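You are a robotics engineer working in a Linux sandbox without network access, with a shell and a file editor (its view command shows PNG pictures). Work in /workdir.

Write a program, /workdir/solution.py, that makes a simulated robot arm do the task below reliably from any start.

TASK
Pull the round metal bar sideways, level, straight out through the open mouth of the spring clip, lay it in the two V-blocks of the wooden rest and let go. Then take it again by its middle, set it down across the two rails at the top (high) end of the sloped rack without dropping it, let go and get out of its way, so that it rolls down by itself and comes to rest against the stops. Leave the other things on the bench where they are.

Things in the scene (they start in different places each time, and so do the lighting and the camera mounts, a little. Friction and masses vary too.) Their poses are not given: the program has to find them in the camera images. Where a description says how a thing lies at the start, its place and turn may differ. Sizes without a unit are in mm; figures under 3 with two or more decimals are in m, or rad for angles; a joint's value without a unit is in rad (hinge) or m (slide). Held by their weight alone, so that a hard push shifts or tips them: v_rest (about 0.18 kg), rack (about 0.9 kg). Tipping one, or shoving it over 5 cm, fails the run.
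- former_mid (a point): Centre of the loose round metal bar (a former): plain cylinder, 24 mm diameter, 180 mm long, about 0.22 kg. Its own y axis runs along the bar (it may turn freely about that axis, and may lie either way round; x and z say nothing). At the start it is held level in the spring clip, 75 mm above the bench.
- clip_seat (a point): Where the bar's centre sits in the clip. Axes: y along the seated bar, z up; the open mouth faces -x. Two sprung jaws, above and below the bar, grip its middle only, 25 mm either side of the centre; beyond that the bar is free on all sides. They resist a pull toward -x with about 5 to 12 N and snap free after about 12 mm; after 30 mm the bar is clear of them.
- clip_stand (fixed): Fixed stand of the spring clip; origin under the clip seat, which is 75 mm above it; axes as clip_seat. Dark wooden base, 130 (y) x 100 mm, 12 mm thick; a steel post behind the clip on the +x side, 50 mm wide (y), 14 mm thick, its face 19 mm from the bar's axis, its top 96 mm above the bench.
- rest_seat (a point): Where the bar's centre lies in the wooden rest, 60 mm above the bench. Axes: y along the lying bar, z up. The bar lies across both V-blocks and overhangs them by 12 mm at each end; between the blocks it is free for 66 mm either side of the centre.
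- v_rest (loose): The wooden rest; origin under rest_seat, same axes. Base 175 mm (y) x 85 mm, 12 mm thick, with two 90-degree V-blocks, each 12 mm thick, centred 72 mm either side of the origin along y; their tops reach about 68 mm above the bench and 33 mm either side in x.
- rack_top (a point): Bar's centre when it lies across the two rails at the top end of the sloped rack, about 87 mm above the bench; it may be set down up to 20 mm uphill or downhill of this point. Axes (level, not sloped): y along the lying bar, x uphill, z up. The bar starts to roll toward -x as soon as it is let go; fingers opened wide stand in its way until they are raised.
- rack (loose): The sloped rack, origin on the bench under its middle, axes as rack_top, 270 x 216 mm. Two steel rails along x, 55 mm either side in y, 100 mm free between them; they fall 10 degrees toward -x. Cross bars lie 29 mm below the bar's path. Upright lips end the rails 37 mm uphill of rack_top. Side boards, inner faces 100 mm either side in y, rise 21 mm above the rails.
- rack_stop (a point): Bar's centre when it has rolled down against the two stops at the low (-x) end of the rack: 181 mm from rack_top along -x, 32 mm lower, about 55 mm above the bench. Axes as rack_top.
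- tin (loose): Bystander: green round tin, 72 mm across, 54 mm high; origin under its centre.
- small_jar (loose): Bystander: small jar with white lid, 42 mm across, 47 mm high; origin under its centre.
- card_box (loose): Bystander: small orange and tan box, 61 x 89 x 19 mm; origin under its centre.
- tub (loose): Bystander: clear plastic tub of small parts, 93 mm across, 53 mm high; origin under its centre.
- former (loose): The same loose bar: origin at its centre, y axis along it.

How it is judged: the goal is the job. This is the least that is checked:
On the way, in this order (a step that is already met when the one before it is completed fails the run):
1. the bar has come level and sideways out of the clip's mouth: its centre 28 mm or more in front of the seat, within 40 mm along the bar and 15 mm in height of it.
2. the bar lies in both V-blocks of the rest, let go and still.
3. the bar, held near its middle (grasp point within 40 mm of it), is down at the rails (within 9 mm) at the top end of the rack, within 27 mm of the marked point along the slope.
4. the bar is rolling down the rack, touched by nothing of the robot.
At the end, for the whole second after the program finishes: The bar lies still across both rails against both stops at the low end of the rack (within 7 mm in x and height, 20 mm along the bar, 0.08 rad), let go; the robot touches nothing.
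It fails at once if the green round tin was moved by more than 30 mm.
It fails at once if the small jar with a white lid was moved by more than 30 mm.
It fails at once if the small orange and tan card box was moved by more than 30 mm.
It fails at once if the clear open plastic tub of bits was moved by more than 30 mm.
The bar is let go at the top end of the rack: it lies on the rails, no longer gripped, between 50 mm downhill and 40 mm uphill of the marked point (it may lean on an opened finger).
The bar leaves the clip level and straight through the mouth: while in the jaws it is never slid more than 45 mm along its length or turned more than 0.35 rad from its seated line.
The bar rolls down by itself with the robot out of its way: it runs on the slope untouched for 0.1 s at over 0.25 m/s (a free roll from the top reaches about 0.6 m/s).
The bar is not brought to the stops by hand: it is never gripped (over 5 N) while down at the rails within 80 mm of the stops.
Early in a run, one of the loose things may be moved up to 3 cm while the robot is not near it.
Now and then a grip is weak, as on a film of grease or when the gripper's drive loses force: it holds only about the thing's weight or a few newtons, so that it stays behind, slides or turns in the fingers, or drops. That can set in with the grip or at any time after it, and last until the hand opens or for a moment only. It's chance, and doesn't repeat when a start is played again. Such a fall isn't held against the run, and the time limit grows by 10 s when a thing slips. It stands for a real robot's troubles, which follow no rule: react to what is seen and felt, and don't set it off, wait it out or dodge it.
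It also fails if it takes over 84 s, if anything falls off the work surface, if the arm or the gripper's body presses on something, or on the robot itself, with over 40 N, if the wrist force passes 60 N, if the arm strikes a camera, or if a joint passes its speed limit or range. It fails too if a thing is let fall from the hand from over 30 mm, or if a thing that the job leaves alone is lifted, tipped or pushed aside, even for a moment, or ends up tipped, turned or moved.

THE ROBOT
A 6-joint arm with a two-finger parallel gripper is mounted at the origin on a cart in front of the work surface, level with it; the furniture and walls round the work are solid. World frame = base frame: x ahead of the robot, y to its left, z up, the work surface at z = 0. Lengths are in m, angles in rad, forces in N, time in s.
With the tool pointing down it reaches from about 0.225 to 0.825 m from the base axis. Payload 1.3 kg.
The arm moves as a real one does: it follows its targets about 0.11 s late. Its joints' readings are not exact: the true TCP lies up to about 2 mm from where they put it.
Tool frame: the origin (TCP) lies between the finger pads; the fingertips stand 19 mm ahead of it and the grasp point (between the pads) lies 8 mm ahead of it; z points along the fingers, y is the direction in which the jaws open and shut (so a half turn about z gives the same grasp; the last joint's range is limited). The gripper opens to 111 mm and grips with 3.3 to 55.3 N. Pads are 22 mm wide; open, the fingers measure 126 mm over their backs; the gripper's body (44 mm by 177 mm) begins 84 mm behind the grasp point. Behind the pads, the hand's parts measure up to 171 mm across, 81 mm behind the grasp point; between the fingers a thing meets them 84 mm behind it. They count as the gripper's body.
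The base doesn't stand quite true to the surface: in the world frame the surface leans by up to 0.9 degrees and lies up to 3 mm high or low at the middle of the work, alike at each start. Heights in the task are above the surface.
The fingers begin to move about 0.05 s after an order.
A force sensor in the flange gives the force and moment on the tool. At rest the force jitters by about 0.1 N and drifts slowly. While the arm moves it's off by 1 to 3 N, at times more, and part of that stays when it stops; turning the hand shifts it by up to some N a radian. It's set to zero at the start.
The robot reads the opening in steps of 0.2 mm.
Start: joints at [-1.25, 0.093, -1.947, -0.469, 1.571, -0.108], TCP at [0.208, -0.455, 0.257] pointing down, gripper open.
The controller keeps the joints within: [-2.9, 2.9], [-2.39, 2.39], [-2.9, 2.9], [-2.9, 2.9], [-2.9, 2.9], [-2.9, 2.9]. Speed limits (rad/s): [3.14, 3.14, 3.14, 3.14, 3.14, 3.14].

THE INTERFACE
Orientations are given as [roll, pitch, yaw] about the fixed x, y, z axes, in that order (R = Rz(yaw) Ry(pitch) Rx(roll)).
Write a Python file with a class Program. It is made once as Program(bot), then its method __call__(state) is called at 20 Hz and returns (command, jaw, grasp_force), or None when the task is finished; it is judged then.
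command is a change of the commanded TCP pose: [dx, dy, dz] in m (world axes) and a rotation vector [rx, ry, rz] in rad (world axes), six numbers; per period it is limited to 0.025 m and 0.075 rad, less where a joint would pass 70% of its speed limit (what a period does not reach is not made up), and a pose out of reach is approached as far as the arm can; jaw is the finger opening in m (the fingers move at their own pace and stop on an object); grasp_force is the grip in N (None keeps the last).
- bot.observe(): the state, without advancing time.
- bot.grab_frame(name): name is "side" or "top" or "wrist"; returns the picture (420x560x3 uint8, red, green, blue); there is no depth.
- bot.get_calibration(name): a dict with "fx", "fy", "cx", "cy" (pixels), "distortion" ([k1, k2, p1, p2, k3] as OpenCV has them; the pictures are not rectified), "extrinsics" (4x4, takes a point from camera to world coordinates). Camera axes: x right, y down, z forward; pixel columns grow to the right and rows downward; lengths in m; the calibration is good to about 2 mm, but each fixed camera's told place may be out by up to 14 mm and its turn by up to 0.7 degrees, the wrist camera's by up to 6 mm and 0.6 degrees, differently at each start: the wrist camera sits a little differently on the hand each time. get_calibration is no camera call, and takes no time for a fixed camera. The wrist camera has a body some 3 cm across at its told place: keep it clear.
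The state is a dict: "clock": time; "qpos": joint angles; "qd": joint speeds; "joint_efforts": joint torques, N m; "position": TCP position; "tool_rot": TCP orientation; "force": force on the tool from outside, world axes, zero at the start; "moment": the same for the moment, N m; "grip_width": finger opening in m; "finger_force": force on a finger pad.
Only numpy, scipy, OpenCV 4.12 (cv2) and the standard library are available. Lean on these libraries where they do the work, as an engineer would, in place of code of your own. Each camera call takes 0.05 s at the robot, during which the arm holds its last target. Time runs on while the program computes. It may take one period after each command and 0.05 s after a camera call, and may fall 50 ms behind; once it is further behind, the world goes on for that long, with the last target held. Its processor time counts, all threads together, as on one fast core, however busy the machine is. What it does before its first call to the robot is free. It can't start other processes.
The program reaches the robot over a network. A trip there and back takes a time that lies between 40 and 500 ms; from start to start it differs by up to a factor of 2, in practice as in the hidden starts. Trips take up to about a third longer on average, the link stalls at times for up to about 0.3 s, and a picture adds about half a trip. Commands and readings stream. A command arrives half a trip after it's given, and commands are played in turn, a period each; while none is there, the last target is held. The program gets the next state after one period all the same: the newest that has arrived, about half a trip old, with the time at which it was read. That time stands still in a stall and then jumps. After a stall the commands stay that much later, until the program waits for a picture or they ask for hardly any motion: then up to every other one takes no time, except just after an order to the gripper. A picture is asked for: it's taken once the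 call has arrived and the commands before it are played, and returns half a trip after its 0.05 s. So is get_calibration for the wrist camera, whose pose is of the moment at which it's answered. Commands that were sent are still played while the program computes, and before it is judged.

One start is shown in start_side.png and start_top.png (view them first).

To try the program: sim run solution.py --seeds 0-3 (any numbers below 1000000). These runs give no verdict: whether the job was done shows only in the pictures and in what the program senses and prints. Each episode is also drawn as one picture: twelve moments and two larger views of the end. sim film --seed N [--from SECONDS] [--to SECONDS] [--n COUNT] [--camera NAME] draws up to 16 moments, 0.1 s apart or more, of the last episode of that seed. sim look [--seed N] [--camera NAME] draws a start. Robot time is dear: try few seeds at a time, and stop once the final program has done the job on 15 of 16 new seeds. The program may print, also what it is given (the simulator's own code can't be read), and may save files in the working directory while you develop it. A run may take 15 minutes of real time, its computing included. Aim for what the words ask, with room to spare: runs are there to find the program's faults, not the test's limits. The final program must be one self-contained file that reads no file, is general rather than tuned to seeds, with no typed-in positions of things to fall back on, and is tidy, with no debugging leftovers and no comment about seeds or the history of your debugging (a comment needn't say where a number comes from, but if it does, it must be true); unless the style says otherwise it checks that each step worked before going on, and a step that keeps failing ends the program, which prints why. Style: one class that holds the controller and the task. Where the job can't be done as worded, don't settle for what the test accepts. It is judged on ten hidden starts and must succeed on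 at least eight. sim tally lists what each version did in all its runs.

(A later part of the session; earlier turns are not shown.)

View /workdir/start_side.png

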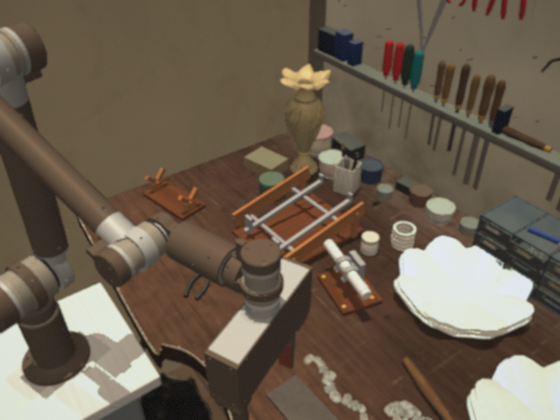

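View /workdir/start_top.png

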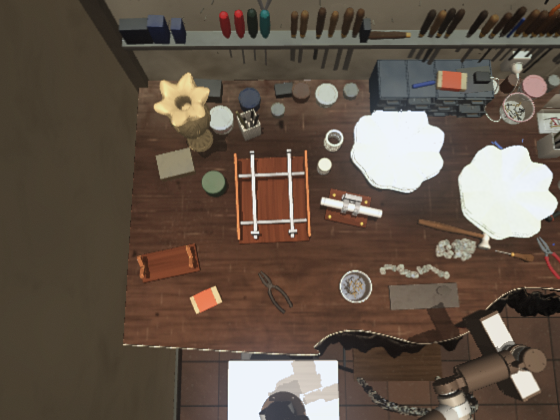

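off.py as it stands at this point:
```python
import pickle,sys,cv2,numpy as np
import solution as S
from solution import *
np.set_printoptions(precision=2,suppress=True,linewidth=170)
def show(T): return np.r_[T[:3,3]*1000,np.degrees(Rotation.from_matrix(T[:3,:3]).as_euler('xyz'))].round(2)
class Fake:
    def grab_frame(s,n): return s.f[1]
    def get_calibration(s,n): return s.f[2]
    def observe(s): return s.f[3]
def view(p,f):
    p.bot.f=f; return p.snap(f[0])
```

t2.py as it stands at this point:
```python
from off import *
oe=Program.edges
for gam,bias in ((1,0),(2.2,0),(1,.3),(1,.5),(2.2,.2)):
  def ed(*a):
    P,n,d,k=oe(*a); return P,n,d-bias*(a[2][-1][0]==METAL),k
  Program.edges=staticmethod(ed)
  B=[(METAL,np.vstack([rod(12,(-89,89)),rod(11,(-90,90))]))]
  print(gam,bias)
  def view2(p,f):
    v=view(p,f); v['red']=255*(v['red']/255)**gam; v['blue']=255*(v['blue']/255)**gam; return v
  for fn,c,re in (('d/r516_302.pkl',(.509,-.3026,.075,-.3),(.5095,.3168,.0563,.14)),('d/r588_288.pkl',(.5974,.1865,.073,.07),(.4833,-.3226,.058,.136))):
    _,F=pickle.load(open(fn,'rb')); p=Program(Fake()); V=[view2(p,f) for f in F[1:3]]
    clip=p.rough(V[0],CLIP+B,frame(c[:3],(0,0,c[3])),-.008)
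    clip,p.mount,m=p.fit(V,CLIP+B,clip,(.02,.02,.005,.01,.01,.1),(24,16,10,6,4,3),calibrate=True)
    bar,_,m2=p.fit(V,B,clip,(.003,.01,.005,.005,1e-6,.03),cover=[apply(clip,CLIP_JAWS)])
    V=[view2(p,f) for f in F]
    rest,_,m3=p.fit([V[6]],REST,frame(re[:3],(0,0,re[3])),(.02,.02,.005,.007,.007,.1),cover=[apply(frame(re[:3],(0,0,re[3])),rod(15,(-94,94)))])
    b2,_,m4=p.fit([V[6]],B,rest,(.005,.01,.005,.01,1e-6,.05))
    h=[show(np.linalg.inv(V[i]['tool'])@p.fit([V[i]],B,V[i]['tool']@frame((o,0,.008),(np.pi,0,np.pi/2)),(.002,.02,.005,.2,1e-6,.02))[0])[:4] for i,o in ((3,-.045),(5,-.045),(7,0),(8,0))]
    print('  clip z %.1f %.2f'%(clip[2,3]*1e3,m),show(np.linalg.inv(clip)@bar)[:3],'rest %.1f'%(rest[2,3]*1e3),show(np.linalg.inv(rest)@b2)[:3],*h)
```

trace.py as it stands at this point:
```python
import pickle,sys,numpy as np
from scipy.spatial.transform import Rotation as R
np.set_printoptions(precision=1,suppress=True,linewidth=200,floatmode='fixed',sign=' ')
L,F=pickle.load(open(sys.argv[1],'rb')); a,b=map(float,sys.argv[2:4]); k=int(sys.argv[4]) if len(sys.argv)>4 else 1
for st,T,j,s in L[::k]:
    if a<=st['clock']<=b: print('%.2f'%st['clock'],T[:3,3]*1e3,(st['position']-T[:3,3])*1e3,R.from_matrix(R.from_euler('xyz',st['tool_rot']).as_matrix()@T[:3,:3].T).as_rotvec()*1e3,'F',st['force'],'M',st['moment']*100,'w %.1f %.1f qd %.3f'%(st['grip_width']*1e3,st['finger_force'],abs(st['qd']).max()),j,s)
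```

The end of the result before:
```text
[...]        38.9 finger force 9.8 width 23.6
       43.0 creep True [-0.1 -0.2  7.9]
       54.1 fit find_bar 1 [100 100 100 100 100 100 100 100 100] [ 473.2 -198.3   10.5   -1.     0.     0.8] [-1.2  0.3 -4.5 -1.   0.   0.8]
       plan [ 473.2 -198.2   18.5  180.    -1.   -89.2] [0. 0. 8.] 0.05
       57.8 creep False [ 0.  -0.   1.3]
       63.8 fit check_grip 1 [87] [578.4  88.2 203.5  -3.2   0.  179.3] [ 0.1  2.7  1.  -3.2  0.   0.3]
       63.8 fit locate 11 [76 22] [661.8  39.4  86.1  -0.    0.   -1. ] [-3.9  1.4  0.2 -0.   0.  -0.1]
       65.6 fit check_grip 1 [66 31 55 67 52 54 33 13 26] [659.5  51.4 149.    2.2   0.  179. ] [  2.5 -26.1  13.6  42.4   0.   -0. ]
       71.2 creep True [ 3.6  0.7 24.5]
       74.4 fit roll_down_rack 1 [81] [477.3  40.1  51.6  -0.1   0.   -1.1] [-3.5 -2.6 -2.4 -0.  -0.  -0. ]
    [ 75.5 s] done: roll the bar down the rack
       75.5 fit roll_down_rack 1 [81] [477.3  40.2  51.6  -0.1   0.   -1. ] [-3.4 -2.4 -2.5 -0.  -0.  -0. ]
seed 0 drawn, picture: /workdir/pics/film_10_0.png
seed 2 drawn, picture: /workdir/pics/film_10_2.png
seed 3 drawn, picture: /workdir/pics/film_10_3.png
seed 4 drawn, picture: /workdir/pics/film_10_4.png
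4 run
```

```bash
cd /workdir; cat > t2.py <<'E'
from off import *
I=[];W=[]
for fn in ('d/r578_339.pkl','d/r500_336.pkl','d/r560_312.pkl'):
    _,F=pickle.load(open(fn,'rb')); p=Program(Fake())
    f=F[8]; v=view(p,f)
    I.append(cv2.resize(f[1][60:360,160:400,::-1],None,fx=2,fy=2)); W.append(cv2.cvtColor(cv2.resize(np.clip(v['warmth'][60:360,160:400]*200,0,255).astype(np.uint8),None,fx=2,fy=2),cv2.COLOR_GRAY2BGR))
cv2.imwrite('m.png',np.vstack([np.hstack(I),np.hstack(W)]))
E
python3 t2.py; python3 trace.py d/r560_312.pkl 41 45 3; python3 trace.py d/r500_336.pkl 18.5 22.5 2
```

View /workdir/m.png

```text
41.03 [ 474.0 -204.1   50.2] [-0.0 -8.4 17.9] [-0.0 -0.1  0.0] F [ 5.9  2.7 -2.5] M [ 10.4 -19.5   7.5] w 23.6 10.0 qd 0.132 0.0 10.0
41.17 [ 474.0 -202.1   43.9] [-0.0 -7.2 18.8] [-0.0 -0.2  0.0] F [ 6.3  2.7 -2.4] M [  9.2 -20.0   6.4] w 23.6 10.0 qd 0.136 0.0 10.0
41.33 [ 474.0 -200.5   37.4] [-0.0 -5.7 19.0] [-0.0 -0.1  0.0] F [ 6.9  2.6 -2.3] M [  8.5 -19.6   8.5] w 23.6 10.0 qd 0.138 0.0 10.0
41.48 [ 474.0 -199.4   30.8] [-0.0 -4.3 19.4] [ 0.0 -0.1  0.0] F [ 6.6  2.2 -2.5] M [  8.7 -20.7   8.5] w 23.6 10.0 qd 0.140 0.0 10.0
41.63 [ 474.0 -199.2   28.6] [-0.0 -2.5 15.2] [-0.0 -0.1 -0.0] F [ 6.2  2.8 -2.3] M [  7.5 -21.1   6.9] w 23.6 10.0 qd 0.139 0.0 10.0
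41.77 [ 474.0 -199.2   28.6] [-0.1 -1.1  9.1] [-0.1  0.0 -0.0] F [ 6.2  2.4 -2.1] M [  9.4 -20.0   8.5] w 23.6 10.0 qd 0.137 0.0 10.0
41.92 [ 474.0 -199.2   28.6] [-0.1 -0.0  2.5] [ 0.0  0.2  0.0] F [ 6.4  2.2 -2.2] M [  7.1 -21.6   7.1] w 23.6 10.0 qd 0.102 0.0 10.0
42.08 [ 474.0 -199.2   27.8] [-0.1  0.2  1.3] [-0.0 -0.2 -0.0] F [ 6.4  2.6 -2.2] M [  8.3 -20.8   6.4] w 23.6 10.0 qd 0.017 0.0 10.0
42.23 [ 474.0 -199.1   25.6] [-0.1  0.2  3.6] [-0.0 -0.3 -0.0] F [ 6.2  2.7 -2.4] M [  8.6 -20.3   7.4] w 23.6 10.0 qd 0.003 0.0 10.0
42.38 [ 474.0 -199.0   23.3] [ 0.0  0.1  4.2] [ 0.1 -0.3 -0.1] F [ 6.1  2.6 -2.5] M [  9.4 -16.5   6.8] w 23.6 10.0 qd 0.044 0.0 10.0
42.52 [ 474.0 -199.0   21.1] [ 0.1 -0.0  4.4] [-0.2 -0.7 -0.3] F [ 6.7  2.8 -2.3] M [  9.6 -21.2   6.4] w 23.6 10.0 qd 0.040 0.0 10.0
42.68 [ 474.0 -198.9   18.8] [-0.2  0.1  4.0] [ 0.1  0.1 -0.3] F [ 6.6  2.2 -2.0] M [  8.9 -21.2   8.7] w 23.6 10.0 qd 0.048 0.0 10.0
42.83 [ 474.0 -198.9   16.6] [-0.2 -0.0  4.0] [ 0.0  0.1 -0.4] F [ 7.2  2.6 -2.4] M [  8.5 -21.2   8.9] w 23.6 10.0 qd 0.046 0.0 10.0
42.98 [ 474.0 -198.9   18.6] [-0.1 -0.0  1.0] [-3.1 -1.3  9.1] F [ 0.0  5.3  7.5] M [ 64.7  94.6   7.0] w 23.6 18.5 qd 0.079 0.036 10.0
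43.13 [ 474.0 -198.9   18.6] [-0.1 -0.1  0.8] [-4.6 -2.8 12.3] F [-3.5  7.0 14.1] M [  99.7  164.5    7.0] w 23.6 22.9 qd 0.007 0.036 10.0
43.28 [ 474.0 -198.9   18.6] [-2.2 -0.5  0.8] [-9.0  2.2 14.0] F [-13.3   9.6  25.2] M [ 155.0  335.5   19.0] w 30.9 12.9 qd 0.024 0.036 10.0
43.43 [ 474.0 -198.9   18.6] [-2.4 -0.5  0.8] [-8.9  2.3 13.9] F [-13.7   9.9  25.6] M [ 155.7  338.5   17.7] w 31.1 12.9 qd 0.005 0.036 10.0
43.58 [ 474.0 -198.9   18.6] [-2.4 -0.5  0.8] [-9.1  2.5 13.8] F [-13.5   9.8  25.7] M [ 154.4  339.9   16.8] w 31.1 12.9 qd 0.008 0.036 10.0
43.73 [ 474.0 -198.9   18.6] [-2.4 -0.5  0.8] [-9.0  2.4 13.8] F [-13.9  10.1  25.5] M [ 156.7  341.1   18.6] w 31.3 12.9 qd 0.004 0.036 10.0
43.88 [ 474.0 -198.9   18.6] [-2.4 -0.5  0.8] [-9.0  2.5 13.8] F [-13.6   9.8  25.5] M [ 155.3  340.5   16.7] w 31.3 12.9 qd 0.004 0.036 10.0
44.02 [ 474.0 -198.9   18.6] [-2.4 -0.5  0.8] [-9.1  2.5 13.8] F [-13.6  10.1  25.5] M [ 155.8  339.9   16.3] w 31.3 12.9 qd 0.003 0.036 10.0
44.17 [ 474.0 -198.9   18.6] [-2.4 -0.5  0.8] [-9.0  2.4 13.8] F [-13.5  10.1  25.5] M [ 157.0  339.9   17.3] w 31.3 12.9 qd 0.003 0.036 10.0
44.33 [ 474.0 -198.9   18.6] [-2.4 -0.5  0.8] [-9.1  2.4 13.9] F [-13.6  10.1  25.4] M [ 155.4  341.3   17.2] w 31.3 12.9 qd 0.002 0.036 10.0
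44.48 [ 474.0 -198.9   18.6] [-2.4 -0.5  0.8] [-9.0  2.4 13.8] F [-13.6  10.1  25.7] M [ 156.8  340.1   16.6] w 31.3 12.9 qd 0.002 0.036 10.0
44.62 [ 474.0 -198.9   18.6] [-2.4 -0.5  0.8] [-9.0  2.4 13.9] F [-13.5  10.1  25.6] M [ 154.6  339.3   18.6] w 31.3 12.9 qd 0.002 0.036 10.0
44.77 [ 474.0 -198.9   18.6] [-2.4 -0.5  0.8] [-9.0  2.4 13.9] F [-13.8  10.1  25.6] M [ 156.1  338.6   17.7] w 31.3 12.9 qd 0.003 0.036 10.0
44.92 [ 474.0 -198.9   18.6] [-2.4 -0.5  0.8] [-9.1  2.4 13.8] F [-13.6  10.1  25.7] M [ 157.3  339.8   16.0] w 31.3 12.9 qd 0.002 0.036 10.0
18.51 [ 472.1  395.0   99.9] [-0.9 -2.6  3.4] [ 0.0  1.9  1.0] F [-1.4 -1.7 -1.8] M [ 10.1   2.7   0.5] w 23.2 50.0 qd 0.122 0.0 50.0
18.61 [ 472.1  395.0   99.9] [-1.5  1.0  0.8] [-0.0  1.2  2.9] F [-1.9 -1.2 -2.3] M [ 11.7   2.5   1.4] w 23.2 50.0 qd 0.036 0.0 50.0
18.71 [ 472.1  395.0   99.9] [-1.6  2.2  0.7] [ 0.5 -0.0  3.9] F [-2.4 -1.2 -2.4] M [ 8.8  3.2  3.1] w 23.2 50.0 qd 0.008 0.0 50.0
18.80 [ 472.1  395.0   99.9] [-1.2  2.0  0.8] [ 0.3 -0.8  3.3] F [-2.3 -1.4 -2.1] M [ 8.9  1.8  1.6] w 23.2 50.0 qd 0.012 0.0 50.0
18.90 [ 472.1  395.0   99.9] [-0.8  1.3  0.8] [ 0.4 -0.5  1.9] F [-2.2 -1.5 -2.0] M [ 7.3  1.6  1.0] w 23.2 50.0 qd 0.015 0.0 50.0
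19.21 [ 472.1  395.0   99.0] [ 0.2  0.2  1.7] [-0.2 -0.9 -0.3] F [-2.1 -1.8 -2.2] M [ 3.9  1.8  3.0] w 23.2 50.0 qd 0.036 0.0 50.0
19.31 [ 472.1  395.0   96.5] [ 0.3  0.1  4.2] [ 0.6 -0.5 -1.0] F [-2.4 -1.6 -2.2] M [ 8.8  5.2  0.2] w 23.2 50.0 qd 0.009 0.0 50.0
19.40 [ 472.1  395.0   92.7] [ 0.7 -0.0  7.7] [ 0.3 -1.3 -1.1] F [-2.1 -2.0 -2.0] M [ 7.9  0.6  0.6] w 23.2 50.0 qd 0.032 0.0 50.0
19.51 [ 472.1  395.0   88.1] [  1.2   0.3  10.6] [ 0.9 -2.1 -1.1] F [-2.0 -2.2 -2.3] M [ 6.3  2.6  2.6] w 23.2 50.0 qd 0.071 0.0 50.0
19.61 [ 472.1  395.0   83.3] [  1.9   1.1  12.9] [ 2.5 -3.8 -0.9] F [-2.5 -1.5 -1.7] M [ 8.8  3.8  1.6] w 23.2 50.0 qd 0.096 0.0 50.0
19.71 [ 472.1  395.0   79.1] [  2.9   1.4  13.8] [ 3.4 -6.1 -1.2] F [-1.8 -1.7 -1.5] M [ 6.6 -1.3  0.6] w 23.2 50.0 qd 0.117 0.0 50.0
19.80 [ 472.1  395.0   75.8] [  1.8   1.0  11.6] [ 2.1 -3.3 -0.9] F [-1.7 -1.9 -1.8] M [ 7.5  4.5  1.9] w 23.2 50.0 qd 0.107 0.0 50.0
19.91 [ 472.1  395.0   74.1] [ 1.1  0.3  7.6] [ 0.5 -1.6 -1.1] F [-2.4 -1.4 -1.9] M [ 7.9  2.8  2.8] w 23.2 50.0 qd 0.106 0.0 50.0
20.00 [ 472.1  395.0   73.9] [ 0.7  0.2  4.2] [ 0.2 -0.9 -0.9] F [-2.5 -1.0 -1.5] M [ 8.1  2.5  3.3] w 23.2 50.0 qd 0.074 0.0 50.0
20.10 [ 472.1  395.0   73.9] [ 0.5 -0.0  1.6] [-0.1 -0.3 -0.9] F [-2.3 -1.9 -2.6] M [ 8.0  2.0  1.5] w 23.2 50.0 qd 0.039 0.0 50.0
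20.21 [ 472.1  395.0   73.9] [ 0.5 -0.2  0.7] [-0.3 -0.5 -1.1] F [-2.4 -1.8 -1.9] M [ 7.0  2.6  1.2] w 23.2 50.0 qd 0.011 0.0 50.0
20.30 [ 472.1  395.0   73.4] [ 0.4  0.1  1.3] [ 0.6 -0.5 -0.9] F [-2.6 -1.5 -1.9] M [ 9.4  3.0  2.1] w 23.2 50.0 qd 0.002 0.0 50.0
20.41 [ 472.1  395.0   72.4] [ 0.4 -0.1  2.2] [ 0.2 -0.4 -1.1] F [-2.5 -1.6 -2.0] M [ 7.3  1.6  3.1] w 23.2 50.0 qd 0.006 0.0 50.0
20.50 [ 472.1  395.0   71.4] [ 0.4 -0.0  3.2] [ 0.5 -0.6 -1.0] F [-2.7 -1.6 -1.9] M [ 6.5  3.4  0.9] w 23.2 50.0 qd 0.026 0.0 50.0
20.61 [ 472.1  395.0   70.4] [ 0.3 -0.1  3.0] [ 0.2 -0.2 -1.0] F [-2.0 -1.4 -1.6] M [ 8.4  0.9  1.8] w 23.2 50.0 qd 0.024 0.0 50.0
20.71 [ 472.1  395.0   69.4] [ 0.2 -0.2  2.8] [-0.1  0.2 -1.1] F [-2.4 -1.9 -2.0] M [ 6.8  2.8  1.2] w 23.2 50.0 qd 0.024 0.0 50.0
20.81 [ 472.1  395.0   68.4] [ 0.3 -0.1  2.9] [ 0.1  0.0 -1.0] F [-2.2 -1.5 -2.0] M [ 8.7  0.6  2.4] w 23.2 50.0 qd 0.023 0.0 50.0
20.91 [ 472.1  395.0   67.4] [ 0.3 -0.2  2.9] [-0.0  0.0 -1.0] F [-2.0 -1.6 -2.0] M [ 7.8  1.5  1.7] w 23.2 50.0 qd 0.026 0.0 50.0
21.01 [ 472.1  395.0   66.4] [ 0.0  0.1  2.9] [ 0.1  0.1 -0.5] F [-2.1 -1.4 -2.1] M [ 8.4  3.0  1.9] w 23.2 50.0 qd 0.024 0.0 50.0
21.10 [ 472.1  395.0   65.4] [-0.1  0.4  3.2] [ 0.4 -0.3  0.4] F [-2.7 -2.0 -0.9] M [ 4.3  8.2  1.9] w 23.2 50.0 qd 0.032 0.0 50.0
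21.20 [ 472.1  395.0   64.4] [ 0.3  0.8  4.0] [ 1.7 -1.9  4.9] F [-2.7 -2.1  0.6] M [  1.2  16.0   0.5] w 23.2 50.0 qd 0.028 0.0 50.0
21.31 [ 472.1  395.0   67.4] [ 0.8  1.2  1.0] [ 3.3 -4.0 -0.1] F [-3.5 -2.6  3.0] M [-4.6 25.1  1.4] w 23.2 50.0 qd 0.077 0.0 50.0
21.40 [ 472.1  395.0   67.4] [ 1.2  1.5  0.8] [ 4.5 -5.4 -6.4] F [-3.7 -3.0  5.1] M [-6.4 28.8  1.3] w 23.2 50.0 qd 0.052 0.0 50.0
21.50 [ 472.1  395.0   67.4] [ 1.2  1.5  0.8] [ 4.3 -5.1 -6.7] F [-2.8 -2.4  4.1] M [  5.6  12.4   1.1] w 23.2 50.0 qd 0.025 0.0 50.0
21.61 [ 472.1  395.0   67.4] [ 1.2  1.5  0.8] [ 3.9 -4.3 -6.6] F [-1.0 -1.0  3.6] M [ 34.7 -26.9  -0.7] w 23.2 50.0 qd 0.010 0.05 50.0
21.71 [ 472.1  395.0   67.4] [ 1.0  1.4  0.8] [ 3.4 -3.4 -4.7] F [-0.5 -0.7  4.6] M [ 36.6 -30.9  -2.3] w 23.2 50.0 qd 0.018 0.05 50.0
21.81 [ 472.1  395.0   67.4] [-1.8 -2.7 -4.1] [-13.1   5.9  -2.3] F [-2.4 -2.0 -1.9] M [-3.6  8.2  1.6] w 32.9 0.0 qd 0.066 0.05 50.0
21.90 [ 472.1  395.0   67.4] [-0.7 -2.5 -2.3] [-13.0  -0.3  -1.3] F [-1.7 -1.0  0.6] M [ 2.9  0.1  2.3] w 45.9 0.0 qd 0.034 0.05 50.0
22.00 [ 472.1  395.0   67.4] [-1.4 -3.0 -3.4] [-14.5   2.7  -0.8] F [-2.3 -1.6 -1.1] M [-2.0  3.9  1.2] w 49.5 0.0 qd 0.035 0.05 50.0
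22.11 [ 472.1  395.0   67.4] [-1.8 -3.1 -4.0] [-14.3   4.5  -0.4] F [-2.1 -2.2 -1.4] M [-1.3  4.6  1.8] w 49.9 0.0 qd 0.018 0.05 50.0
22.21 [ 472.1  395.0   67.4] [-1.1 -2.4 -2.6] [-12.0   1.6  -0.2] F [-1.9 -1.6  0.5] M [-0.2  0.5  2.2] w 49.9 0.0 qd 0.017 0.05 50.0
22.31 [ 472.1  395.0   72.1] [-1.5 -2.7 -8.1] [-13.1   3.3   0.0] F [-2.6 -1.3 -0.1] M [ 0.5  2.0  1.8] w 50.1 0.0 qd 0.037 0.05 50.0
22.40 [ 472.1  395.0   84.9] [ -1.6  -2.9 -21.1] [-13.5   3.8   0.0] F [-2.9 -1.3 -0.8] M [-0.7  4.2  0.6] w 50.1 0.0 qd 0.023 0.05 50.0
```

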